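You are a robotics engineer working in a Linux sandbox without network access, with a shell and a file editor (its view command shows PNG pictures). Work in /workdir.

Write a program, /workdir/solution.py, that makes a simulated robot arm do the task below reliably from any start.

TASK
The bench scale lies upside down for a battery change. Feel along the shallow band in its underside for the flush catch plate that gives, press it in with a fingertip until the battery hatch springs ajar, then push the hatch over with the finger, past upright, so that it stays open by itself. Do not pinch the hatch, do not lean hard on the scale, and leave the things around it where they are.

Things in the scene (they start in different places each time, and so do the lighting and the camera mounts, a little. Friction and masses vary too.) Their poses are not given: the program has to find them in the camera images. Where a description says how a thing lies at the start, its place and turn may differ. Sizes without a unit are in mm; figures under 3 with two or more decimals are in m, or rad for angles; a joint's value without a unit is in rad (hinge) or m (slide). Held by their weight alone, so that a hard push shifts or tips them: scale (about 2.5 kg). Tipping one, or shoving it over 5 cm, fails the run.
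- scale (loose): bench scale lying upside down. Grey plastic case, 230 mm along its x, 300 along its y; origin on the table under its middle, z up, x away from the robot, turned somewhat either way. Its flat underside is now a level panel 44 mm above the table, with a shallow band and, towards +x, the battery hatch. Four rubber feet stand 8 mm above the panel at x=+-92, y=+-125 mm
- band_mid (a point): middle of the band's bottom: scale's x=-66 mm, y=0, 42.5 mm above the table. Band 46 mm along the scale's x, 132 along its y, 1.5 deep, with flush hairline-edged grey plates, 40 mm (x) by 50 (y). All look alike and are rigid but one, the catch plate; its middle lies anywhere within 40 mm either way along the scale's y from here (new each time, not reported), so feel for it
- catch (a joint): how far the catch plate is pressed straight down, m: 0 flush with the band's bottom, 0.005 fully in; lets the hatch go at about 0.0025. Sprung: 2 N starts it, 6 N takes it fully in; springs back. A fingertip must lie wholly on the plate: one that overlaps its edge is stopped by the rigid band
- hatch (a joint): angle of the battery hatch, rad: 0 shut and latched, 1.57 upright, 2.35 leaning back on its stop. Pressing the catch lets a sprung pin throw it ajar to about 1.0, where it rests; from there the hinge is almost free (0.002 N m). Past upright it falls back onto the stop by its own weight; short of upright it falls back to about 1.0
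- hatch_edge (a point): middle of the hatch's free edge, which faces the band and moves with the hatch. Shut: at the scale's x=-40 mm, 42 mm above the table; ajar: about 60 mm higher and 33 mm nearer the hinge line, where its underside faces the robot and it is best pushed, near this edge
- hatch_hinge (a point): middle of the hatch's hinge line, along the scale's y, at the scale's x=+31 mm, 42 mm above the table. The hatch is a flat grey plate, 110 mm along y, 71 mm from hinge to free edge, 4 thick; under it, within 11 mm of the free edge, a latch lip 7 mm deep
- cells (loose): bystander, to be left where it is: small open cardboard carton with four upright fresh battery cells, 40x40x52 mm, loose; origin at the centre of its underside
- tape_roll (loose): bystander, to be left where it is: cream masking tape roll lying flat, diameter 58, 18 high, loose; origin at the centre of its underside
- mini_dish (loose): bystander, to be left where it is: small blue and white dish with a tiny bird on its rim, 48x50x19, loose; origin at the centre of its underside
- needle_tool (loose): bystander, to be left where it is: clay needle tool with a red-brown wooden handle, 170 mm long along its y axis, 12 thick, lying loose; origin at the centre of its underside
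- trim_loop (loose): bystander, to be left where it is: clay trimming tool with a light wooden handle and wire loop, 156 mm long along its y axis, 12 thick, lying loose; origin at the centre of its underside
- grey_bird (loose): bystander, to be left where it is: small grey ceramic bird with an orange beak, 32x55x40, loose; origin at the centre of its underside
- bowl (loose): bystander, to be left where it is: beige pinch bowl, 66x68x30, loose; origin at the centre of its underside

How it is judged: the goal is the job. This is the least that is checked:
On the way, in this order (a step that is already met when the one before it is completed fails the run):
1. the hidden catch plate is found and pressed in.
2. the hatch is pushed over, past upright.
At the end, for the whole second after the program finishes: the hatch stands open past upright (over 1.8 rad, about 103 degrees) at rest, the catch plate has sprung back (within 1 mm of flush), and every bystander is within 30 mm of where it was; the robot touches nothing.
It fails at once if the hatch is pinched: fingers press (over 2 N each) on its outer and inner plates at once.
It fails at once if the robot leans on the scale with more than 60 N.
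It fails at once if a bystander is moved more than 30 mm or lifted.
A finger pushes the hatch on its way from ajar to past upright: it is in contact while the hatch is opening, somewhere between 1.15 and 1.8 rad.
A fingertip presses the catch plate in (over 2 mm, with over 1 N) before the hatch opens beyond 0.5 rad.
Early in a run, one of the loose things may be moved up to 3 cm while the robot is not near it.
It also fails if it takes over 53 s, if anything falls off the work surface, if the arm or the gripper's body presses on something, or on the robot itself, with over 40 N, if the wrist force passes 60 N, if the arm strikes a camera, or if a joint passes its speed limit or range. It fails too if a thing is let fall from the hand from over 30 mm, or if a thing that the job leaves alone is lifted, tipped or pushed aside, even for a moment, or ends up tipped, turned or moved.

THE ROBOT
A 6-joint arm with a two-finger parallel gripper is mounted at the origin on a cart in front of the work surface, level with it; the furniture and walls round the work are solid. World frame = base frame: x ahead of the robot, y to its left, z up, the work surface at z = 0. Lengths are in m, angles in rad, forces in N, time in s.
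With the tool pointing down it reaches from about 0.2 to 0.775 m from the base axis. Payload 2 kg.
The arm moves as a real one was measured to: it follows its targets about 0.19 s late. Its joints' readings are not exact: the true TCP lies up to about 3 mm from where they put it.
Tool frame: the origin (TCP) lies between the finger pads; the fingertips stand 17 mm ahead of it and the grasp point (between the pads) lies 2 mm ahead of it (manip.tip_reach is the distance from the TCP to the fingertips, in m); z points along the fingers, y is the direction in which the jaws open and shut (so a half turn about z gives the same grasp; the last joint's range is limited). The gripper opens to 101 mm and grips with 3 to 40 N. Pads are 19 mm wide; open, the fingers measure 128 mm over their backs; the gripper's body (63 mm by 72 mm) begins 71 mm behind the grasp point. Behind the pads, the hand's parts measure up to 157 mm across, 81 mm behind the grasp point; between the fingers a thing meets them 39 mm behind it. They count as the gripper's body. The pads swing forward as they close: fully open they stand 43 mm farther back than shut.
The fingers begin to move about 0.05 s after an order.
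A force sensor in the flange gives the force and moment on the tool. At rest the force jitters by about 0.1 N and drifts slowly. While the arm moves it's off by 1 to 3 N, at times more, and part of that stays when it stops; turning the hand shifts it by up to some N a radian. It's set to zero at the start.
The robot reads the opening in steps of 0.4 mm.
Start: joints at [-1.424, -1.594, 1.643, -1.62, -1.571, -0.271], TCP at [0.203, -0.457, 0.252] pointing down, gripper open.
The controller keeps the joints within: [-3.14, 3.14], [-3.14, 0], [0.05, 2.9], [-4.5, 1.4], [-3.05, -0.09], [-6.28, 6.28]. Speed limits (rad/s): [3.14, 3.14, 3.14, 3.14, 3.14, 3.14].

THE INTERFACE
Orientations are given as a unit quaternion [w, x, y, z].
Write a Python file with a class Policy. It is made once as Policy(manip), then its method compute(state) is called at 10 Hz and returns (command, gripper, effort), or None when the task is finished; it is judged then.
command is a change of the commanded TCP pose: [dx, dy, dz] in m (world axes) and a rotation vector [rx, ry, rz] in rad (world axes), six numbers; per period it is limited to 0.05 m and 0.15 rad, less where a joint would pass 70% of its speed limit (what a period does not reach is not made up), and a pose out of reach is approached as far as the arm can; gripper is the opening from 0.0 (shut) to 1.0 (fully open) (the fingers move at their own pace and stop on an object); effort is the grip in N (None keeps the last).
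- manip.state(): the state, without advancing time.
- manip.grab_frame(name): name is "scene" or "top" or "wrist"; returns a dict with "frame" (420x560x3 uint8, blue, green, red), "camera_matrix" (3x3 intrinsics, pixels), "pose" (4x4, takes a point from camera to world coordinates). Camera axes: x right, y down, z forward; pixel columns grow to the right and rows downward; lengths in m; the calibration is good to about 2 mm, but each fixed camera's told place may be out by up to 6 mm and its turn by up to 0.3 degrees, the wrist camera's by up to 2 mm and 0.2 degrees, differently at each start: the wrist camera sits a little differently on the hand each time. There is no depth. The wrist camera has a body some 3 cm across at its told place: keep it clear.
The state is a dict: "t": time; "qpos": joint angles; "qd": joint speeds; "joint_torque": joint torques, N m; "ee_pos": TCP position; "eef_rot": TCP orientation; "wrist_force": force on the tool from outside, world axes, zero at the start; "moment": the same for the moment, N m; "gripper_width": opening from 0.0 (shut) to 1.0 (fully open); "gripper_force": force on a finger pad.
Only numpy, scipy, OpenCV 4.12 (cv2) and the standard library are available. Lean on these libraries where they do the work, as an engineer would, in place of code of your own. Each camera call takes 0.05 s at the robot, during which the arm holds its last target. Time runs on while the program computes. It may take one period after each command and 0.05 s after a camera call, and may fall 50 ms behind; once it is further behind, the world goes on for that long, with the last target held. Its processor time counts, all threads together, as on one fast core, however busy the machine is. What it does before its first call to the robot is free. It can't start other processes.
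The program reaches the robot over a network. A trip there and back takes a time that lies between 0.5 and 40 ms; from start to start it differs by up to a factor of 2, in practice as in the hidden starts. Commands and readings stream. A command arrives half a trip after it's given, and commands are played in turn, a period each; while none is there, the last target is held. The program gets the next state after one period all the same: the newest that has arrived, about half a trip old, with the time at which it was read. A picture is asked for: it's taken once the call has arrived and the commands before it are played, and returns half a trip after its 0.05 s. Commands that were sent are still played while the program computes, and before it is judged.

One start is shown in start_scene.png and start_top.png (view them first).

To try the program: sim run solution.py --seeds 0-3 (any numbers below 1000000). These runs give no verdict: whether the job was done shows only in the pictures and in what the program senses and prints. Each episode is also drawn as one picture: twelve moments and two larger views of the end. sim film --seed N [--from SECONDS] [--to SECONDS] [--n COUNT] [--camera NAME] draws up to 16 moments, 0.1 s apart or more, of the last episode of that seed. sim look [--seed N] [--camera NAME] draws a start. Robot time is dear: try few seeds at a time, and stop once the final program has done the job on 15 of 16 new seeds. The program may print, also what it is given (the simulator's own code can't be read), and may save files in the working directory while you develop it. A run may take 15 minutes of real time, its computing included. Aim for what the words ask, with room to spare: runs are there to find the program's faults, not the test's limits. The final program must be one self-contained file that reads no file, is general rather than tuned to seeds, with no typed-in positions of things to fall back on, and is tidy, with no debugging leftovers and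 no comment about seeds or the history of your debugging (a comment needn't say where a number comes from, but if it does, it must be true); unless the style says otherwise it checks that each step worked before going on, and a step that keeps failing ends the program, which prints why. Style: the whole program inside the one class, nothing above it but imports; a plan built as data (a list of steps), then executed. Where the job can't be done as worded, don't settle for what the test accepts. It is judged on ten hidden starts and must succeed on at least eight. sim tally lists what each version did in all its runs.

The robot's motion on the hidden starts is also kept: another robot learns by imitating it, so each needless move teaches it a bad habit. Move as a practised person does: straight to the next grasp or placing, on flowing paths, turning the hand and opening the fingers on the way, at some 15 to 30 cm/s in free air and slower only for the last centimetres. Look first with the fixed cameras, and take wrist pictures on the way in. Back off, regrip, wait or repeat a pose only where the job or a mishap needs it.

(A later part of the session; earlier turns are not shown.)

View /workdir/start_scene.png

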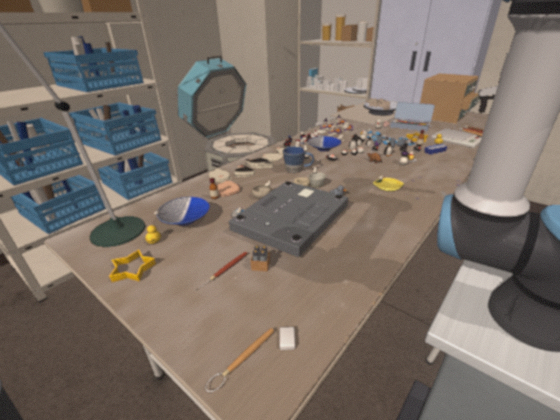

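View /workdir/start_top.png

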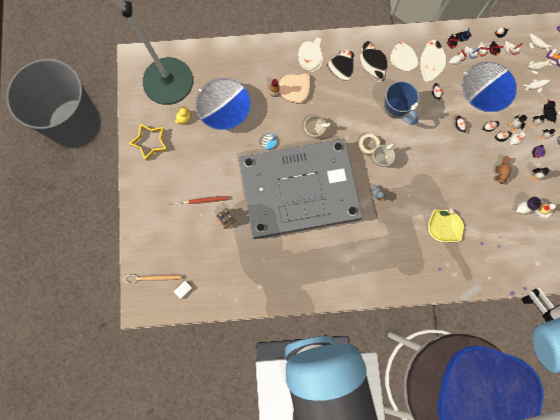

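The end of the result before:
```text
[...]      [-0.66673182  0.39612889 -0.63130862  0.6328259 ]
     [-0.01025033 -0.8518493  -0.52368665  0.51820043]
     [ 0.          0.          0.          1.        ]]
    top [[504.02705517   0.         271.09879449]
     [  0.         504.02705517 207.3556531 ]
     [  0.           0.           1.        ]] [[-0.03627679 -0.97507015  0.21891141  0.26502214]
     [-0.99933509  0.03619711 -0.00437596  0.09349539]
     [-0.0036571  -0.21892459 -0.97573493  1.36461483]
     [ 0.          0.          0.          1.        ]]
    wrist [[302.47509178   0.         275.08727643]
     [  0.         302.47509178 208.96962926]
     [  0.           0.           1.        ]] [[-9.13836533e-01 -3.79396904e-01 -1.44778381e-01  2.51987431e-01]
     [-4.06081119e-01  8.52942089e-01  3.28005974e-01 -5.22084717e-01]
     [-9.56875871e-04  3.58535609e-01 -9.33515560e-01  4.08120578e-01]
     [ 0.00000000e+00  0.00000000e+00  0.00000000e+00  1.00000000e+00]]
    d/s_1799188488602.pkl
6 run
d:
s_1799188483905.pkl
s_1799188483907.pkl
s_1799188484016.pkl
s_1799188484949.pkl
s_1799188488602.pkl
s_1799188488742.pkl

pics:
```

```bash
cd /workdir; ls pics d; cat > v.py <<'E'
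import pickle,glob,cv2,numpy as np
def ortho(c,z,x0=.25,x1=.85,y0=-.3,y1=.35,r=.001):
    K,T=c['camera_matrix'],np.linalg.inv(c['pose'])
    A=np.array([[0,-r,x1],[-r,0,y1],[0,0,z],[0,0,1]])
    H=K@T[:3]@A
    return cv2.warpPerspective(c['frame'],H,(int((y1-y0)/r),int((x1-x0)/r)),flags=cv2.WARP_INVERSE_MAP|cv2.INTER_CUBIC)
if __name__=='__main__':
    ims=[ortho(pickle.load(open(f,'rb'))['top'],.044) for f in sorted(glob.glob('d/s_*.pkl'))]
    cv2.imwrite('o.png',np.vstack([np.hstack(ims[:3]),np.hstack(ims[3:6])]))
E
python3 v.py
```

View /workdir/o.png

```text
d:
s_1799188483905.pkl
s_1799188483907.pkl
s_1799188484016.pkl
s_1799188484949.pkl
s_1799188488602.pkl
s_1799188488742.pkl

pics:
```

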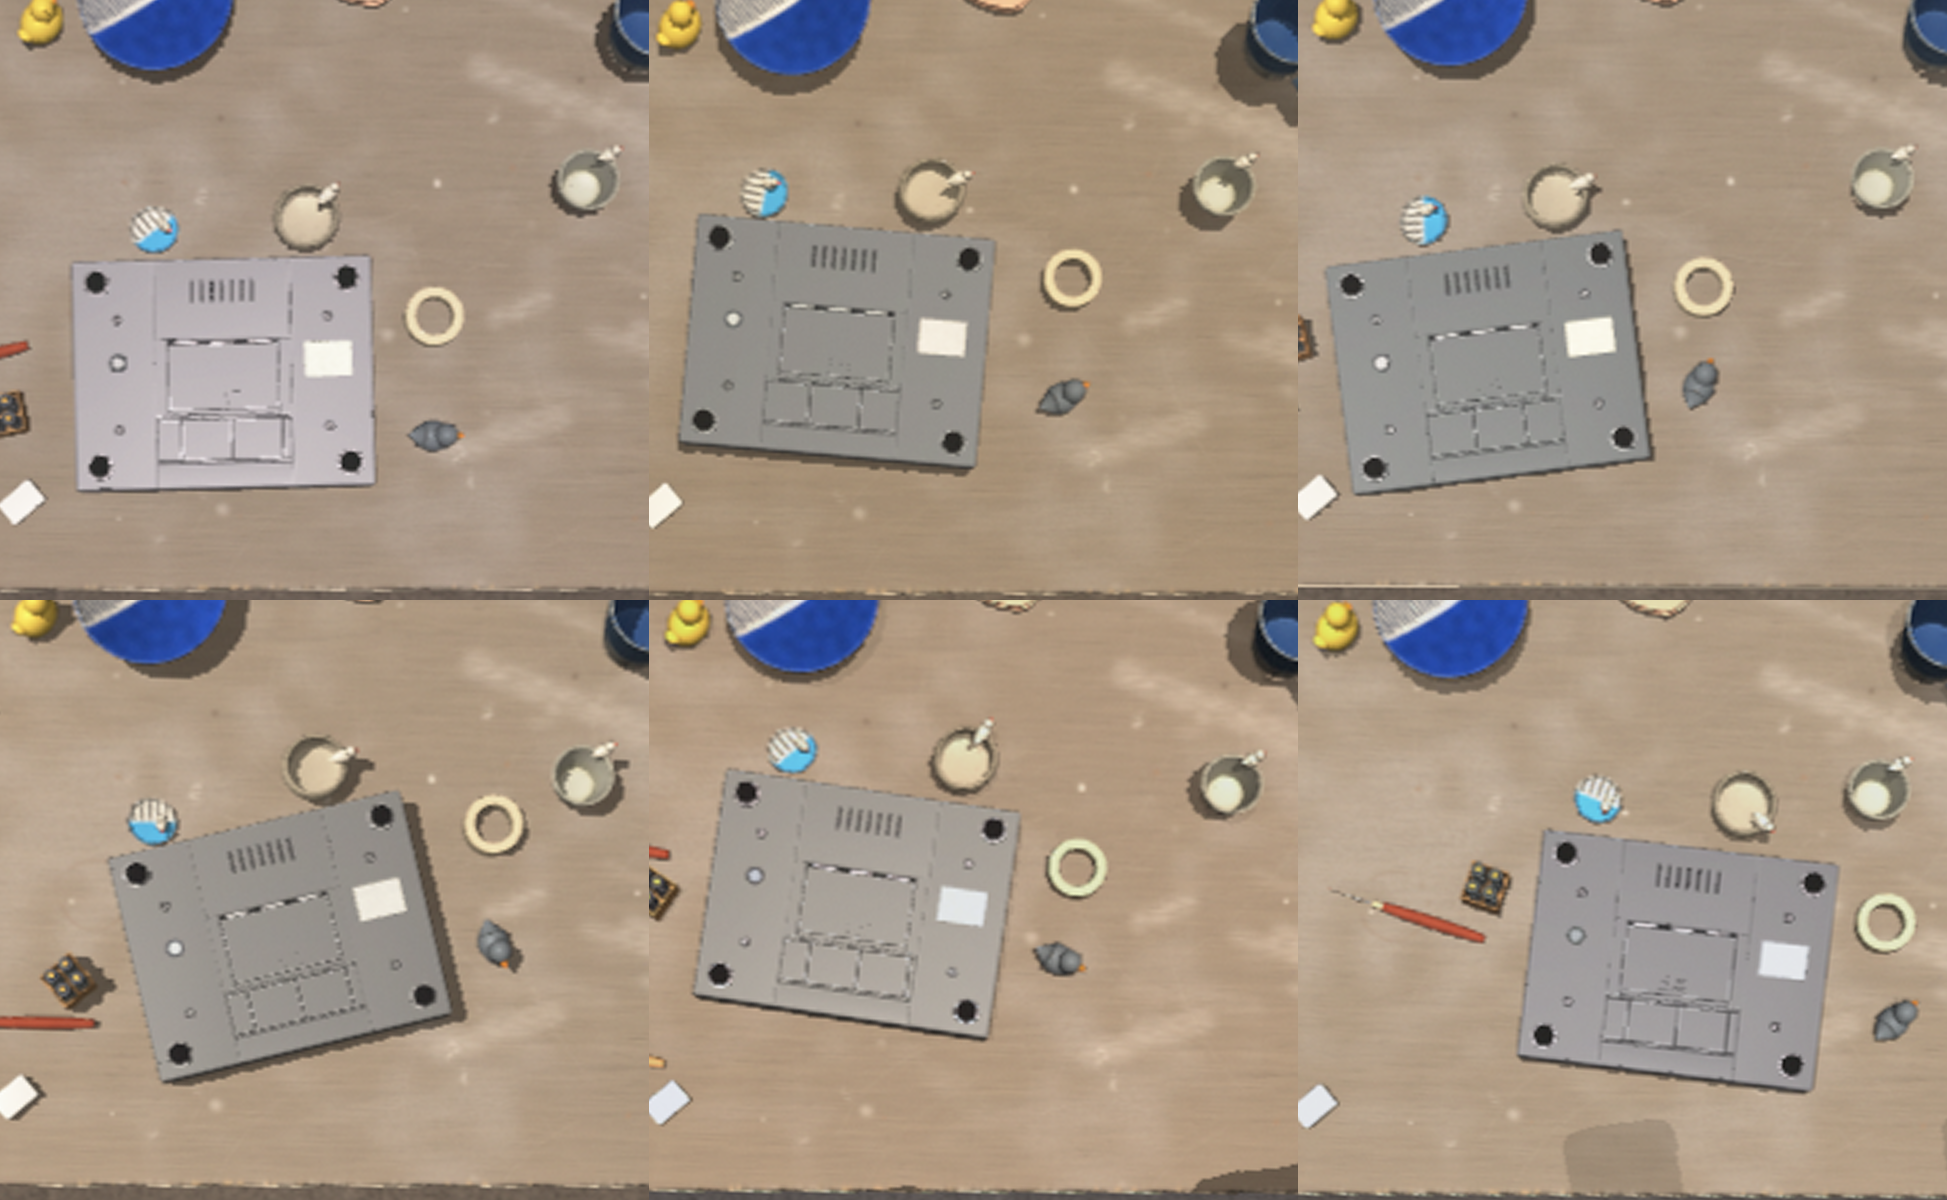

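```bash
cd /workdir; cat > exp.py <<'E'
import numpy as np, cv2, pickle, time, itertools
from scipy.spatial.transform import Rotation as R
from scipy.interpolate import CubicHermiteSpline
FEET=np.array([92+125j,92-125j,-92-125j,-92+125j])/1000
def blobs(c):
    g=c['frame'].max(2)
    bg=cv2.morphologyEx(g,cv2.MORPH_CLOSE,np.ones((15,15),np.uint8))
    m=cv2.morphologyEx((g<0.5*bg).astype(np.uint8),cv2.MORPH_OPEN,np.ones((3,3),np.uint8))
    n,l,s,ce=cv2.connectedComponentsWithStats(m)
    ce=ce[(s[:,4]>25)&(s[:,4]<120)]
    r=c['pose'][:3,:3]@np.linalg.inv(c['camera_matrix'])@np.c_[ce,np.ones(len(ce))].T
    p=c['pose'][:3,3:]+r*(0.052-c['pose'][2,3])/r[2]
    return p[0]+1j*p[1]
def find(c):
    b=blobs(c);best=(9,)
    for p,q in itertools.permutations(b,2):
        u=(p-q)/.25j
        if abs(abs(u)-1)>.05 or u.real<.5: continue
        u/=abs(u);o=(p+q)/2-.092*u
        e=abs((o+u*FEET)[:,None]-b).min(1).sum()
        if e<best[0]:best=(e,o,u)
    return best
class Policy:
    def __init__(s, manip):
        s.m=manip; s.g=s.run(); s.log=[]; s.fr=[]
    def compute(s, st):
        s.st=st
        r=next(s.g,None)
        s.log.append((st,s.p.copy()))
        if r is None: pickle.dump((s.log,s.fr,s.o,s.u),open('d/e_%d.pkl'%(s.o.real*1e4),'wb'))
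        return r
    def cmd(s,p,r=None):
        r=s.r if r is None else r
        c=np.r_[p-s.p,(r*s.r.inv()).as_rotvec()]; s.p=p; s.r=r
        return c,0.,20.
    def W(s,x,y,z):
        w=s.o+s.u*(x+1j*y); return np.array([w.real,w.imag,z+.017])
    def go(s,p,T,r=None,pics=()):
        p0,r0=s.p,s.r; rv=(r*r0.inv()).as_rotvec() if r is not None else np.zeros(3)
        n=int(T*10)
        for i in range(1,n+1):
            a=i/n;a=a*a*(3-2*a)
            if i in pics: s.pic()
            yield s.cmd(p0+a*(p-p0),R.from_rotvec(a*rv)*r0)
    def pic(s,n='wrist'): s.fr.append((s.st['t'],n,s.m.grab_frame(n)))
    def run(s):
        s.p=s.st['ee_pos'].copy(); s.r=R.from_quat(np.roll(s.st['eef_rot'],-1))
        e,s.o,s.u=find(s.m.grab_frame('top')); print(e,s.o,np.angle(s.u))
        r=R.from_euler('xz',[np.pi,np.angle(s.u)])
        yield from s.go(s.W(-.066,0,.19),3,r,(24,27,30))
        yield from s.go(s.p,.6); s.pic()
        yield from s.go(s.W(-.066,0,.055),1.5,None,(5,8,11,14))
        for y in (-.03,-.01,.01,.03):
            yield from s.go(s.W(-.066,y,.049),.6)
            yield from s.go(s.p,.4)
            f0=s.st['wrist_force'][2]
            while s.st['wrist_force'][2]-f0<7 and s.p[2]>.047:
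                yield s.cmd(s.p-[0,0,.0004])
            yield from s.go(s.p,.5); s.pic()
            yield from s.go(s.W(-.066,y,.049),.4)
        s.pic('top');s.pic('scene')
        yield from s.go(s.W(-.05,0,.088),.8); s.pic()
        yield from s.go(s.W(.034,0,.088),2); s.pic()
        yield from s.go(s.W(0,0,.14),1); yield from s.go(s.p,.4); s.pic(); s.pic('top');s.pic('scene')
E
python3 -c "
from exp import *
import glob
for f in sorted(glob.glob('d/s_*')): print(find(pickle.load(open(f,'rb'))['top']))"
sim run exp.py --seeds 0-1; ls d pics
```

```text
(np.float64(0.0024083404102007906), np.complex128(0.47710473539229775+0.12671657717736734j), np.complex128(0.9997686862674491+0.02150753261205928j))
(np.float64(0.0029649799107509833), np.complex128(0.5087359741674435+0.16281751956939472j), np.complex128(0.9961921223093728-0.08718517906586949j))
(np.float64(0.002134397862697387), np.complex128(0.487686943894658+0.160863415161853j), np.complex128(0.9925099397121302+0.1221639045406756j))
(np.float64(0.0012396637434415024), np.complex128(0.5140708535299612+0.06987659527431063j), np.complex128(0.973214066671154+0.22990080563885557j))
(np.float64(0.004883356945970637), np.complex128(0.5464586572279461+0.14285794040201508j), np.complex128(0.9888611344167194-0.1488410455488629j))
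(np.float64(0.00591255883879774), np.complex128(0.48900971392511494-0.029543152866116126j), np.complex128(0.992554760253906-0.12179921139856106j))
seed 0: ran (28.3 s)
  peaks (forces smoothed over 0.04 s; joint_speed as a share of its limit): {'wrist_N': 28.48, 'joint_speed': 0.3}
  printed:
    0.002084214832023722 (0.487686943894658+0.160863415161853j) 0.12246982628948525
seed 1: ran (28.3 s)
  peaks (forces smoothed over 0.04 s; joint_speed as a share of its limit): {'wrist_N': 27.38, 'joint_speed': 0.3}
  printed:
    0.003808814014203266 (0.508373792385629+0.16257092279828156j) -0.08457557440887344
seed 0 drawn, picture: /workdir/pics/film_8_0.png
seed 1 drawn, picture: /workdir/pics/film_8_1.png
2 run
d:
e_4876.pkl
e_5083.pkl
s_1799188483905.pkl
s_1799188483907.pkl
s_1799188484016.pkl
s_1799188484949.pkl
s_1799188488602.pkl
s_1799188488742.pkl

pics:
film_8_0.png
film_8_1.png
```

View /workdir/pics/film_8_0.png

```bash
cd /workdir; cat > v2.py <<'E'
import pickle,cv2,numpy as np
log,fr,o,u=pickle.load(open('d/e_4876.pkl','rb'))
ims=[f[2]['frame'] for f in fr]
while len(ims)%4: ims.append(ims[0]*0)
cv2.imwrite('o.png',np.vstack([np.hstack(ims[i:i+4]) for i in range(0,len(ims),4)]))
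def L(p):
    w=(p[0]+1j*p[1]-o)/u; return np.round(np.array([w.real,w.imag,p[2]-.017])*1000,1)
for st,p in log: print('%.2f'%st['t'],L(p),L(st['ee_pos']),st['wrist_force'].round(1),round(st['gripper_width'],2))
E
python3 v2.py
```

View /workdir/o.png

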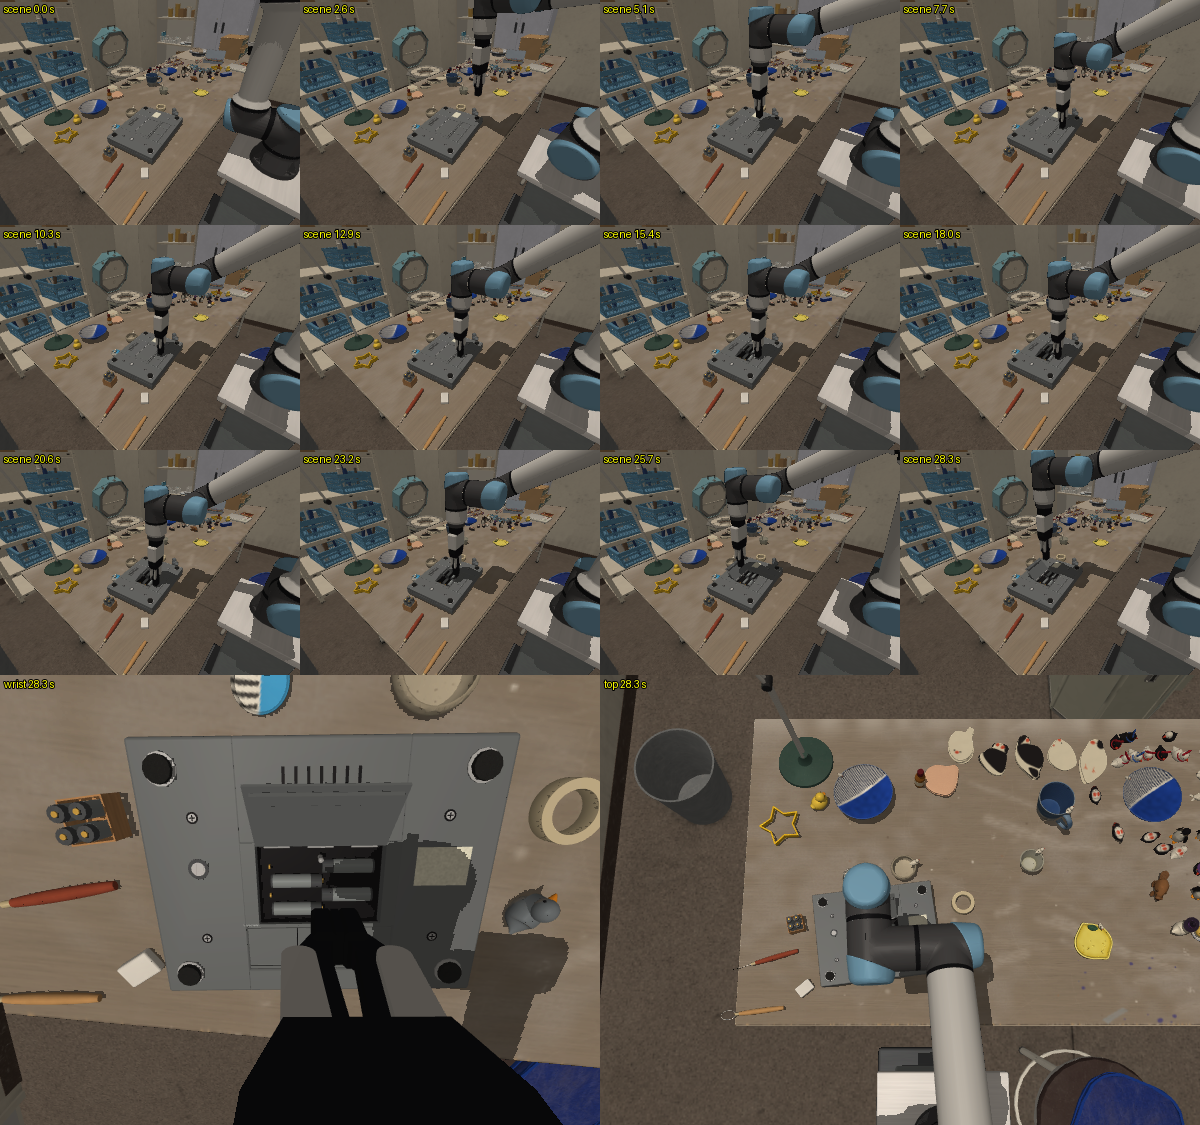

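```text
0.00 [-357.2 -576.5  234.8] [-358.2 -578.4  235. ] [0. 0. 0.] 1.0
0.17 [-354.4 -571.1  234.4] [-358.1 -578.4  235. ] [0.1 0.  0.2] 0.99
0.27 [-350.  -562.2  233.7] [-357.8 -577.7  234.9] [-0.2 -0.7 -0.2] 0.92
0.37 [-344.  -550.3  232.8] [-356.4 -574.9  234.6] [-0.7 -0.2  0.1] 0.81
0.47 [-336.5 -535.6  231.7] [-353.6 -569.4  234.2] [-0.8 -0.7 -0.2] 0.67
0.57 [-327.8 -518.3  230.3] [-349.1 -560.7  233.6] [-0.6 -0.2 -1.1] 0.51
0.67 [-317.9 -498.6  228.8] [-343.2 -549.1  232.8] [-1.1 -0.2  0.2] 0.35
0.77 [-306.9 -477.   227.1] [-335.7 -534.7  231.7] [-2.5 -0.9  1. ] 0.23
0.87 [-295.  -453.5  225.3] [-327.  -517.6  230.5] [-1.6 -1.  -0.8] 0.1
0.97 [-282.4 -428.5  223.3] [-317.1 -498.3  229. ] [-2.6 -1.2 -0.7] 0.0
1.07 [-269.1 -402.2  221.3] [-306.1 -476.9  227.4] [-2.2  0.8  0. ] -0.0
1.17 [-255.3 -374.8  219.2] [-294.1 -453.7  225.6] [-2.  -0.4 -0.8] -0.0
1.27 [-241.1 -346.7  217. ] [-281.4 -429.   223.7] [-3.1 -0.1 -0.3] -0.0
1.37 [-226.7 -318.1  214.7] [-268.  -402.9  221.7] [-3.4  1.5 -0.8] -0.0
1.47 [-212.1 -289.2  212.5] [-254.2 -375.9  219.5] [-3.4 -0.5 -0.3] -0.0
1.57 [-197.5 -260.3  210.3] [-239.9 -348.   217.3] [-4.6 -0.6 -0. ] -0.0
1.67 [-183.  -231.7  208. ] [-225.4 -319.7  215. ] [-3.7 -1.3  0.1] -0.0
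1.77 [-168.8 -203.6  205.8] [-210.9 -291.1  212.7] [-5.1  0.5 -0.8] -0.0
1.87 [-155.  -176.3  203.7] [-196.4 -262.5  210.4] [-4.5 -1.2 -0. ] -0.0
1.97 [-141.7 -150.   201.7] [-182.1 -234.2  208.2] [-4.5 -2.1 -0.3] -0.0
2.07 [-129.1 -124.9  199.7] [-168.1 -206.4  206.1] [-5.6 -2.2 -0.6] -0.0
2.17 [-117.2 -101.5  197.9] [-154.5 -179.2  204. ] [-6.9 -1.7 -0.6] -0.0
2.27 [-106.3  -79.8  196.2] [-141.4 -153.1  202. ] [-6.7 -1.5  0.7] -0.0
2.37 [-96.4 -60.2 194.7] [-129.  -128.2  200.1] [-7.5 -2.1 -0.6] -0.0
2.55 [-87.6 -42.8 193.3] [-111.3  -91.4  197.2] [-7.3 -2.8 -0.3] -0.0
2.65 [-80.2 -28.1 192.2] [-104.2  -77.1  196.1] [-7.1 -3.3 -0.1] -0.0
2.75 [-74.2 -16.2 191.3] [-96.1 -61.  194.9] [-7.2 -2.5 -0.9] -0.0
2.93 [-69.7  -7.4 190.6] [-83.8 -36.  192.8] [-7.4 -3.  -0. ] -0.0
3.03 [-67.   -1.9 190.1] [-79.2 -26.8 192.1] [-7.3 -4.3  0.6] -0.0
3.13 [-66.   0. 190.] [-74.5 -17.3 191.4] [-8.  -3.7 -0.3] -0.0
3.32 [-66.   0. 190.] [-68.6  -5.3 190.4] [-7.7 -4.4 -0.3] -0.0
3.42 [-66.   0. 190.] [-67.2  -2.5 190.2] [-8.2 -3.9 -0. ] -0.0
3.52 [-66.   0. 190.] [-66.5  -1.  190.1] [-8.2 -3.7 -0.3] -0.0
3.62 [-66.   0. 190.] [-66.2  -0.3 190. ] [-8.3 -3.9 -0.3] -0.0
3.72 [-66.   0. 190.] [-6.61e+01 -1.00e-01  1.90e+02] [-8.2 -3.8 -0.3] -0.0
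3.82 [-66.   0. 190.] [-66.  -0. 190.] [-7.9 -3.8 -0.2] -0.0
3.92 [-66.    0.  188.3] [-66.  -0. 190.] [-8.2 -4.  -0.5] -0.0
4.09 [-66.    0.  183.4] [-66.  -0. 190.] [-8.2 -3.8 -0.2] -0.0
4.19 [-66.   0. 176.] [-66.   -0.  189.3] [-8.2 -4.2  0.2] -0.0
4.29 [-66.    0.  166.3] [-66.   -0.  186.9] [-8.2 -3.7  0.2] -0.0
4.39 [-66.   0. 155.] [-65.9  -0.  182.1] [-8.3 -3.5  0.5] -0.0
4.58 [-66.    0.  142.5] [-66.   -0.  170.2] [-7.9 -3.5  0.1] -0.0
4.67 [-66.    0.  129.2] [-65.8  -0.  163.7] [-7.9 -4.   0.5] -0.0
4.78 [-66.    0.  115.8] [-65.7  -0.  153.9] [-8.3 -4.4  0.7] -0.0
4.96 [-66.    0.  102.5] [-66.   -0.  135.1] [-8.  -3.7  0.5] -0.0
5.06 [-66.   0.  90.] [-65.7  -0.  126.5] [-7.8 -4.2  0.1] -0.0
5.16 [-66.    0.   78.7] [-65.7  -0.  115.2] [-9.  -4.3 -0.6] -0.0
5.34 [-66.   0.  69.] [-66.   -0.   95.8] [-8.  -3.7  0.5] -0.0
5.44 [-66.    0.   61.6] [-65.8  -0.   88.1] [-8.3 -3.8  0.9] -0.0
5.54 [-66.    0.   56.7] [-65.8  -0.   78.9] [-7.8 -3.7  0.5] -0.0
5.72 [-66.   0.  55.] [-66.   -0.   65.8] [-7.5 -4.   0.2] -0.0
5.82 [-66.   -2.2  54.6] [-66.   -0.   61.4] [-7.7 -3.6  0.4] -0.0
5.92 [-66.   -7.8  53.4] [-66.   -0.1  58. ] [-7.5 -3.9  0.4] -0.0
6.02 [-66. -15.  52.] [-66.   -0.9  55.9] [-8.  -2.9  0.3] -0.0
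6.12 [-66.  -22.2  50.6] [-66.   -3.7  54.7] [-8.  -2.9 -0. ] -0.0
6.22 [-66.  -27.8  49.4] [-66.   -8.8  53.4] [-8.  -4.   0.3] -0.0
6.32 [-66. -30.  49.] [-65.9 -15.1  52. ] [-8.4 -3.7  0.4] -0.0
6.42 [-66. -30.  49.] [-65.9 -21.4  50.7] [-8.5 -3.3 -0.4] -0.0
6.52 [-66. -30.  49.] [-66.  -26.   49.8] [-8.4 -3.9 -0.2] -0.0
6.62 [-66. -30.  49.] [-66.  -28.5  49.3] [-8. -3.  0.] -0.0
6.72 [-66. -30.  49.] [-66.  -29.5  49.1] [-8.1 -3.4  0. ] -0.0
6.82 [-66.  -30.   48.6] [-66.  -29.8  49. ] [-7.9 -3.1 -0.2] -0.0
6.92 [-66.  -30.   48.2] [-66.  -29.9  49. ] [-8.2 -3.2 -0.1] -0.0
7.02 [-66.  -30.   47.8] [-66.  -30.   48.9] [-8.2 -3.1 -0.1] -0.0
7.12 [-66.  -30.   47.4] [-66.  -30.   48.6] [-8.1 -3.1  0.1] -0.0
7.22 [-66. -30.  47.] [-66.  -30.   48.2] [-8.2 -3.1  0. ] -0.0
7.32 [-66.  -30.   46.6] [-66.  -30.   47.8] [-7.9 -3.3  0. ] -0.0
7.42 [-66.  -30.   46.2] [-66.  -30.   47.4] [-8.2 -3.3 -0.1] -0.0
7.52 [-66.  -30.   45.8] [-66. -30.  47.] [-7.7 -3.5  0.1] -0.0
7.62 [-66.  -30.   45.4] [-66.  -30.   46.6] [-7.7 -3.3  0.2] -0.0
7.72 [-66. -30.  45.] [-66.  -30.   46.2] [-7.4 -3.2  0.1] -0.0
7.82 [-66.  -30.   44.6] [-66.  -30.   45.8] [-7.6 -3.1  0.1] -0.0
7.92 [-66.  -30.   44.2] [-66.  -30.   45.4] [-7.7 -2.9  0.3] -0.0
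8.02 [-66.  -30.   43.8] [-66. -30.  45.] [-7.7 -3.7  0.5] -0.0
8.12 [-66.  -30.   43.4] [-66.  -30.   44.6] [-7.8 -3.3  0.3] -0.0
8.22 [-66. -30.  43.] [-66.  -30.   44.2] [-7.9 -3.6  0.5] -0.0
8.32 [-66.  -30.   42.6] [-66.  -30.   43.8] [-7.8 -3.4  0.5] -0.0
8.42 [-66.  -30.   42.2] [-66.  -30.   43.4] [-7.9 -3.6  0.5] -0.0
8.52 [-66.  -30.   41.8] [-66. -30.  43.] [-8.6 -3.8  2.4] 0.0
8.62 [-66.  -30.   41.8] [-66.  -30.   42.9] [-13.4  -4.4  12.3] 0.0
8.72 [-66.  -30.   41.8] [-65.9 -30.1  42.7] [-16.8  -4.4  20. ] 0.0
8.82 [-66.  -30.   41.8] [-65.9 -30.1  42.7] [-19.1  -4.4  23.4] 0.0
8.92 [-66.  -30.   41.8] [-65.9 -30.1  42.7] [-19.6  -4.6  25. ] 0.0
9.02 [-66.  -30.   41.8] [-65.9 -30.1  42.6] [-19.7  -4.5  25.5] 0.0
9.12 [-66.  -30.   42.9] [-65.9 -30.1  42.6] [-19.8  -4.7  25.4] 0.0
9.30 [-66.  -30.   45.4] [-65.9 -30.1  42.7] [-19.5  -4.7  24.8] 0.0
9.40 [-66.  -30.   47.9] [-66.  -30.   42.9] [-14.1  -4.2  12.3] 0.0
9.50 [-66. -30.  49.] [-66.  -30.   43.7] [-8.  -3.7 -0.3] -0.0
9.60 [-66.  -28.5  49. ] [-66.  -30.   45.5] [-7.6 -4.   0.4] -0.0
9.70 [-66.  -24.8  49. ] [-66.  -29.9  47.3] [-7.9 -4.  -0.1] -0.0
9.80 [-66. -20.  49.] [-66.  -29.4  48.4] [-7.8 -3.9 -0.3] -0.0
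9.90 [-66.  -15.2  49. ] [-66.  -27.5  48.8] [-8.2 -3.9 -0.2] -0.0
10.00 [-66.  -11.5  49. ] [-66.  -24.2  48.9] [-7.8 -4.  -0.4] -0.0
10.10 [-66. -10.  49.] [-66.  -19.9  49. ] [-7.5 -4.   0.2] -0.0
10.20 [-66. -10.  49.] [-66.  -15.8  49. ] [-8.1 -3.9 -0.3] -0.0
10.30 [-66. -10.  49.] [-66.  -12.6  49. ] [-7.7 -4.3  0.3] -0.0
10.40 [-66. -10.  49.] [-66. -11.  49.] [-8.  -3.8  0. ] -0.0
10.50 [-66. -10.  49.] [-66.  -10.4  49. ] [-7.7 -3.8  0.2] -0.0
10.60 [-66.  -10.   48.6] [-66.  -10.1  49. ] [-7.5 -3.9  0.3] -0.0
10.70 [-66.  -10.   48.2] [-66. -10.  49.] [-7.6 -3.9 -0. ] -0.0
10.80 [-66.  -10.   47.8] [-66.  -10.   48.9] [-7.9 -4.  -0.1] -0.0
10.90 [-66.  -10.   47.4] [-66.  -10.   48.6] [-7.7 -3.8  0.3] -0.0
11.00 [-66. -10.  47.] [-66.  -10.   48.2] [-7.5 -3.8 -0.3] -0.0
11.10 [-66.  -10.   46.6] [-66.  -10.   47.8] [-7.8 -4.3  0. ] -0.0
11.20 [-66.  -10.   46.2] [-66.  -10.   47.4] [-7.9 -3.8 -0.1] -0.0
11.30 [-66.  -10.   45.8] [-66. -10.  47.] [-8.1 -4.   0.1] -0.0
11.40 [-66.  -10.   45.4] [-66.  -10.   46.6] [-8.2 -4.   0.3] -0.0
11.50 [-66. -10.  45.] [-66.  -10.   46.2] [-8.1 -3.7 -0.3] -0.0
11.60 [-66.  -10.   44.6] [-66.  -10.   45.8] [-8.1 -3.8  0.1] -0.0
11.70 [-66.  -10.   44.2] [-66.  -10.   45.4] [-8.  -3.9 -0. ] -0.0
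11.80 [-66.  -10.   43.8] [-66. -10.  45.] [-7.5 -3.7  0.4] -0.0
11.90 [-66.  -10.   43.4] [-66.  -10.   44.6] [-7.5 -3.9  0. ] -0.0
12.00 [-66. -10.  43.] [-66.  -10.   44.2] [-7.6 -3.8  0.2] -0.0
12.10 [-66.  -10.   42.6] [-66.  -10.   43.8] [-7.8 -4.  -0.1] -0.0
12.20 [-66.  -10.   42.2] [-66.  -10.   43.4] [-7.6 -3.8  0.4] -0.0
12.30 [-66.  -10.   41.8] [-66. -10.  43.] [-8.7 -3.7  1.4] 0.0
12.40 [-66.  -10.   41.4] [-66.  -10.   42.7] [-9.3 -3.7  2.7] 0.0
12.50 [-66. -10.  41.] [-66.  -10.   42.3] [-8.9 -3.8  3. ] 0.0
12.60 [-66.  -10.   40.6] [-66.  -10.   41.9] [-8.8 -3.8  3.3] 0.0
12.70 [-66.  -10.   40.2] [-66.  -10.   41.5] [-9.2 -3.8  3.3] 0.0
12.80 [-66.  -10.   39.8] [-66.  -10.   41.1] [-9.4 -3.6  3.8] 0.0
12.90 [-66.  -10.   39.4] [-66.  -10.   40.7] [-9.5 -3.7  4.1] 0.0
13.00 [-66. -10.  39.] [-66.  -10.   40.3] [-9.2 -4.1  3.4] 0.0
13.10 [-66.  -10.   38.6] [-66.  -10.   39.9] [-9.7 -3.9  4.2] 0.0
13.20 [-66.  -10.   38.2] [-66.  -10.   39.5] [-9.9 -3.9  5. ] 0.0
13.30 [-66.  -10.   37.8] [-66.  -10.   39.2] [-10.2  -4.4   4.5] 0.0
13.40 [-66.  -10.   37.8] [-66.  -10.   38.8] [-12.3  -4.3   8.8] 0.0
13.50 [-66.  -10.   37.8] [-66.  -10.   38.5] [-14.8  -4.5  13.6] 0.0
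13.60 [-66.  -10.   37.8] [-66.  -10.   38.4] [-16.5  -4.8  16.5] 0.0
13.70 [-66.  -10.   37.8] [-66.  -10.   38.4] [-16.8  -4.8  17.4] 0.0
13.80 [-66.  -10.   37.8] [-66.  -10.   38.3] [-17.3  -5.   17.8] 0.0
13.90 [-66.  -10.   39.6] [-66.  -10.   38.3] [-17.3  -5.   18. ] 0.0
14.08 [-66.  -10.   43.4] [-66.  -10.   38.4] [-16.9  -4.9  17.5] 0.0
14.18 [-66.  -10.   47.3] [-66.  -10.   38.9] [-11.9  -4.3   7.7] 0.0
14.28 [-66. -10.  49.] [-66.  -10.   40.7] [-9.8 -4.   3.2] 0.0
14.38 [-66.   -8.5  49. ] [-66.  -10.   43.6] [-7.7 -4.2 -0.4] 0.0
14.48 [-66.   -4.8  49. ] [-65.9 -10.   46.4] [-8.  -3.7 -0.1] -0.0
14.58 [-66.   0.  49.] [-65.9  -9.4  48. ] [-7.7 -3.7 -0.8] -0.0
14.68 [-66.    4.8  49. ] [-66.   -7.5  48.6] [-8.  -3.8 -0.4] -0.0
14.78 [-66.    8.5  49. ] [-66.   -4.2  48.9] [-7.8 -4.   0.2] -0.0
14.88 [-66.  10.  49.] [-66.    0.1  49. ] [-8.  -4.6 -0.5] -0.0
14.98 [-66.  10.  49.] [-66.    4.2  49. ] [-8.3 -3.8 -0.3] -0.0
15.08 [-66.  10.  49.] [-66.    7.4  49. ] [-8.3 -3.5  0.1] -0.0
15.18 [-66.  10.  49.] [-66.   9.  49.] [-8.1 -3.8  0.1] -0.0
15.28 [-66.  10.  49.] [-66.    9.6  49. ] [-7.7 -4.   0.1] -0.0
15.38 [-66.   10.   48.6] [-66.    9.9  49. ] [-8.1 -4.3 -0.1] -0.0
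15.48 [-66.   10.   48.2] [-66.  10.  49.] [-8.2 -4.1  0.1] -0.0
15.58 [-66.   10.   47.8] [-66.   10.   48.9] [-7.8 -4.3 -0.1] -0.0
15.68 [-66.   10.   47.4] [-66.   10.   48.6] [-7.2 -4.1 -0. ] -0.0
15.78 [-66.  10.  47.] [-66.   10.   48.2] [-7.4 -3.9 -0. ] -0.0
15.88 [-66.   10.   46.6] [-66.   10.   47.8] [-7.6 -4.  -0.1] -0.0
15.98 [-66.   10.   46.2] [-66.   10.   47.4] [-7.7 -3.5  0. ] -0.0
16.08 [-66.   10.   45.8] [-66.  10.  47.] [-7.7 -4.1  0. ] -0.0
16.18 [-66.   10.   45.4] [-66.   10.   46.6] [-8.  -3.9  0.2] -0.0
16.28 [-66.  10.  45.] [-66.   10.   46.2] [-8.1 -3.7  0. ] -0.0
16.38 [-66.   10.   44.6] [-66.   10.   45.8] [-8.2 -3.9  0.5] -0.0
16.48 [-66.   10.   44.2] [-66.   10.   45.4] [-7.7 -3.9  0.2] -0.0
16.58 [-66.   10.   43.8] [-66.  10.  45.] [-7.8 -3.7  0.4] -0.0
16.68 [-66.   10.   43.4] [-66.   10.   44.6] [-8.1 -3.5  0. ] -0.0
16.78 [-66.  10.  43.] [-66.   10.   44.2] [-8.  -3.8  0.2] -0.0
16.88 [-66.   10.   42.6] [-66.   10.   43.8] [-7.5 -3.8  0.3] -0.0
16.98 [-66.   10.   42.2] [-66.   10.   43.4] [-7.5 -3.7  0.6] -0.0
17.08 [-66.   10.   41.8] [-66.  10.  43.] [-8.4 -3.9  2.3] 0.0
17.18 [-66.   10.   41.4] [-66.   10.   42.7] [-9.1 -3.9  2.6] 0.0
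17.28 [-66.  10.  41.] [-66.   10.   42.3] [-9.  -3.7  2.9] 0.0
17.38 [-66.   10.   40.6] [-66.   10.   41.9] [-9.1 -4.2  3.5] 0.0
17.48 [-66.   10.   40.6] [-66.   10.   41.6] [-11.1  -4.3   6.9] 0.0
17.58 [-66.   10.   40.6] [-65.9  10.   41.3] [-12.8  -4.6  11.4] 0.0
17.68 [-66.   10.   40.6] [-65.9  10.   41.2] [-14.3  -4.7  14. ] 0.0
17.78 [-66.   10.   40.6] [-65.8  10.   41.2] [-14.5  -4.9  15. ] 0.0
17.88 [-66.   10.   40.6] [-65.8  10.   41.2] [-14.9  -4.9  15.3] 0.0
17.98 [-66.   10.   41.9] [-65.8  10.   41.2] [-14.8  -4.8  15.3] 0.0
18.17 [-66.   10.   44.8] [-65.8  10.   41.2] [-14.5  -4.6  15.1] 0.0
18.27 [-66.   10.   47.7] [-65.9  10.   41.5] [-11.5  -4.4   7.1] 0.0
18.37 [-66.  10.  49.] [-66.   10.   42.8] [-8.6 -4.2  2.2] 0.0
18.47 [-66.   11.5  49. ] [-66.  10.  45.] [-7.7 -3.8 -0.5] -0.0
18.57 [-66.   15.2  49. ] [-66.   10.   47.1] [-8.  -3.5  0.2] -0.0
18.67 [-66.  20.  49.] [-66.   10.6  48.3] [-8.1 -3.9 -0.6] -0.0
18.77 [-66.   24.8  49. ] [-66.   12.5  48.7] [-8.  -4.1 -0.2] -0.0
18.87 [-66.   28.5  49. ] [-65.9  15.8  48.9] [-7.7 -3.9 -0.2] -0.0
18.97 [-66.  30.  49.] [-66.   20.1  49. ] [-8.  -3.8 -0.3] -0.0
19.07 [-66.  30.  49.] [-66.   24.2  49. ] [-8.2 -4.1 -0.2] -0.0
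19.17 [-66.  30.  49.] [-66.   27.3  49. ] [-7.7 -3.7  0.1] -0.0
19.27 [-66.  30.  49.] [-66.  29.  49.] [-8.1 -3.8 -0.2] -0.0
19.37 [-66.  30.  49.] [-66.   29.6  49. ] [-8.2 -4.2 -0.3] -0.0
19.47 [-66.   30.   48.6] [-66.   29.9  49. ] [-8.2 -4.1 -0.1] -0.0
19.57 [-66.   30.   48.2] [-66.  30.  49.] [-7.8 -4.3  0.2] -0.0
19.67 [-66.   30.   47.8] [-66.   30.   48.9] [-8.1 -3.7 -0.2] -0.0
19.77 [-66.   30.   47.4] [-66.   30.   48.6] [-7.7 -3.9  0.1] -0.0
19.87 [-66.  30.  47.] [-66.   30.   48.2] [-7.9 -4.4  0.1] -0.0
19.97 [-66.   30.   46.6] [-66.   30.   47.8] [-7.6 -4.1  0.4] -0.0
20.07 [-66.   30.   46.2] [-66.   30.   47.4] [-7.6 -3.9  0. ] -0.0
20.17 [-66.   30.   45.8] [-66.  30.  47.] [-7.9 -3.8  0.4] -0.0
20.27 [-66.   30.   45.4] [-66.   30.   46.6] [-7.8 -3.7  0.1] -0.0
20.37 [-66.  30.  45.] [-66.   30.   46.2] [-8.  -4.1  0.6] -0.0
20.47 [-66.   30.   44.6] [-66.   30.   45.8] [-7.8 -4.1  0.2] -0.0
20.57 [-66.   30.   44.2] [-66.   30.   45.4] [-7.7 -3.9  0.2] -0.0
20.67 [-66.   30.   43.8] [-66.  30.  45.] [-7.5 -3.6  0.1] -0.0
20.77 [-66.   30.   43.4] [-66.   30.   44.6] [-7.8 -3.6  0.4] -0.0
20.87 [-66.  30.  43.] [-66.   30.   44.2] [-7.8 -3.6  0.2] -0.0
20.97 [-66.   30.   42.6] [-66.   30.   43.8] [-7.7 -3.8  0.1] -0.0
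21.07 [-66.   30.   42.2] [-66.   30.   43.4] [-7.8 -3.7  0.4] -0.0
21.17 [-66.   30.   41.8] [-66.  30.  43.] [-9.2 -3.8  4.1] 0.0
21.27 [-66.   30.   41.8] [-65.9  30.   42.9] [-13.4  -4.3  12.8] 0.0
21.37 [-66.   30.   41.8] [-65.9  30.   42.8] [-17.1  -5.   20.4] 0.0
21.47 [-66.   30.   41.8] [-65.9  30.   42.7] [-19.2  -5.5  24. ] 0.0
21.57 [-66.   30.   41.8] [-65.9  30.   42.7] [-19.4  -5.3  25.4] 0.0
21.67 [-66.   30.   41.8] [-65.9  30.   42.7] [-19.8  -5.6  25.8] 0.0
21.77 [-66.   30.   42.9] [-65.9  30.   42.7] [-19.8  -5.4  26.1] 0.0
21.94 [-66.   30.   45.4] [-65.9  30.   42.7] [-19.7  -5.4  25.3] 0.0
22.04 [-66.   30.   47.9] [-66.   30.   42.9] [-14.3  -4.7  12.6] 0.0
22.14 [-66.  30.  49.] [-66.   30.   43.7] [-7.5 -3.5  0.1] -0.0
22.24 [-65.3  28.7  50.7] [-66.   30.   45.5] [-8.2 -3.5  0. ] -0.0
22.50 [-63.5  25.3  55.1] [-66.   30.   48.7] [-7.7 -3.4 -0.4] -0.0
22.60 [-60.9  20.5  61.3] [-65.7  29.5  49.5] [-8.3 -3.2 -0.4] -0.0
22.70 [-58.   15.   68.5] [-64.9  27.8  51.8] [-8.  -3.  -0.6] -0.0
22.80 [-55.1   9.5  75.7] [-63.1  24.6  56. ] [-8.1 -2.9 -0.7] -0.0
22.90 [-52.5   4.7  81.9] [-60.7  20.1  61.8] [-8.1 -3.  -0.3] -0.0
23.00 [-50.7   1.3  86.3] [-57.9  15.1  68.4] [-8.7 -3.6 -0.2] -0.0
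23.10 [-50.  -0.  88.] [-55.2  10.   75. ] [-8.4 -2.8 -0.1] -0.0
23.20 [-49.4   0.   88. ] [-52.8   5.6  80.8] [-8.8 -3.2  0.1] -0.0
23.38 [-47.6   0.   88. ] [-50.5   1.1  86.6] [-8.  -3.6 -0.2] -0.0
23.48 [-44.9  -0.   88. ] [-49.9   0.4  87.5] [-7.9 -3.3 -0.3] -0.0
23.58 [-41.3  -0.   88. ] [-48.9   0.1  87.8] [-7.7 -3.4 -0.4] -0.0
23.68 [-36.9  -0.   88. ] [-47.1   0.1  88. ] [-9.1 -3.5  0.3] -0.0
23.78 [-31.9  -0.   88. ] [-44.5   0.   88. ] [-7.8 -3.4  0.4] -0.0
23.88 [-26.3  -0.   88. ] [-40.9   0.   88. ] [-8.3 -3.6 -0.2] -0.0
23.98 [-20.4  -0.   88. ] [-36.6   0.   88. ] [-8.2 -3.9  0.2] -0.0
24.08 [-14.3  -0.   88. ] [-31.7  -0.   88. ] [-8.3 -3.7 -0.2] -0.0
24.18 [-8. -0. 88.] [-26.3   0.   88.1] [-9.5 -3.8  1.2] 0.0
24.28 [-1.7 -0.  88. ] [-20.6   0.   88.1] [-8.4 -3.5  0.8] -0.0
24.38 [ 4.4 -0.  88. ] [-14.5   0.   88.1] [-9.1 -3.9  0.2] -0.0
24.48 [10.3 -0.  88. ] [-8.3 -0.  88.1] [-8.9 -3.7 -0.2] -0.0
24.58 [15.9 -0.  88. ] [-2.1 -0.  88.1] [-8.2 -3.7  0.7] -0.0
24.68 [20.9 -0.  88. ] [ 4.  -0.  88.1] [-8.8 -3.1  0.3] -0.0
24.78 [25.3  0.  88. ] [ 9.9 -0.  88. ] [-9.  -3.5  0.2] -0.0
24.88 [28.9 -0.  88. ] [15.3 -0.  88. ] [-8.3 -3.4  0.2] -0.0
24.98 [31.6 -0.  88. ] [20.3 -0.  88. ] [-8.3 -4.   0.1] -0.0
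25.08 [33.4 -0.  88. ] [24.6 -0.  88. ] [-8.2 -3.3 -0.7] -0.0
25.18 [34. -0. 88.] [28.2 -0.  88.1] [-8.4 -4.  -0.2] -0.0
25.28 [33.  -0.  89.5] [30.9 -0.  88. ] [-8.2 -4.1  0.4] -0.0
25.46 [30.5 -0.  93.4] [33.3 -0.  88. ] [-8.5 -3.6 -0.3] -0.0
25.56 [26.7 -0.  99.2] [33.3 -0.  88.5] [-8.1 -3.5 -0.4] -0.0
25.66 [ 22.    0.  106.3] [32.2 -0.1 90.5] [-7.9 -3.3 -0.6] -0.0
25.76 [ 17.  -0. 114.] [29.7 -0.  94.3] [-7.6 -3.3  0.2] -0.0
25.86 [ 12.   -0.  121.7] [26.2 -0.  99.8] [-7.6 -3.3 -0.4] -0.0
25.96 [  7.3  -0.  128.8] [ 21.9  -0.  106.5] [-7.6 -4.  -0.1] -0.0
26.06 [  3.5   0.  134.6] [ 17.2  -0.  113.9] [-8.1 -4.1  0.1] -0.0
26.16 [  1.    0.  138.5] [ 12.4  -0.  121.2] [-7.2 -4.4 -1.3] -0.0
26.26 [  0.   0. 140.] [  8.1  -0.  127.9] [-7.8 -3.7 -0.3] -0.0
26.36 [  0.   0. 140.] [  4.5  -0.  133.4] [-7.8 -4.3 -0.1] -0.0
26.46 [  0.   0. 140.] [  2.1   0.  137.1] [-7.8 -3.7 -0. ] -0.0
26.56 [  0.   0. 140.] [  0.8   0.  138.9] [-7.6 -3.1 -0.4] -0.0
26.66 [  0.   0. 140.] [  0.3  -0.  139.6] [-7.7 -3.3 -0.1] -0.0
26.76 [  0.   0. 140.] [ 1.000e-01 -0.000e+00  1.399e+02] [-7.7 -4.  -0.7] -0.0
```

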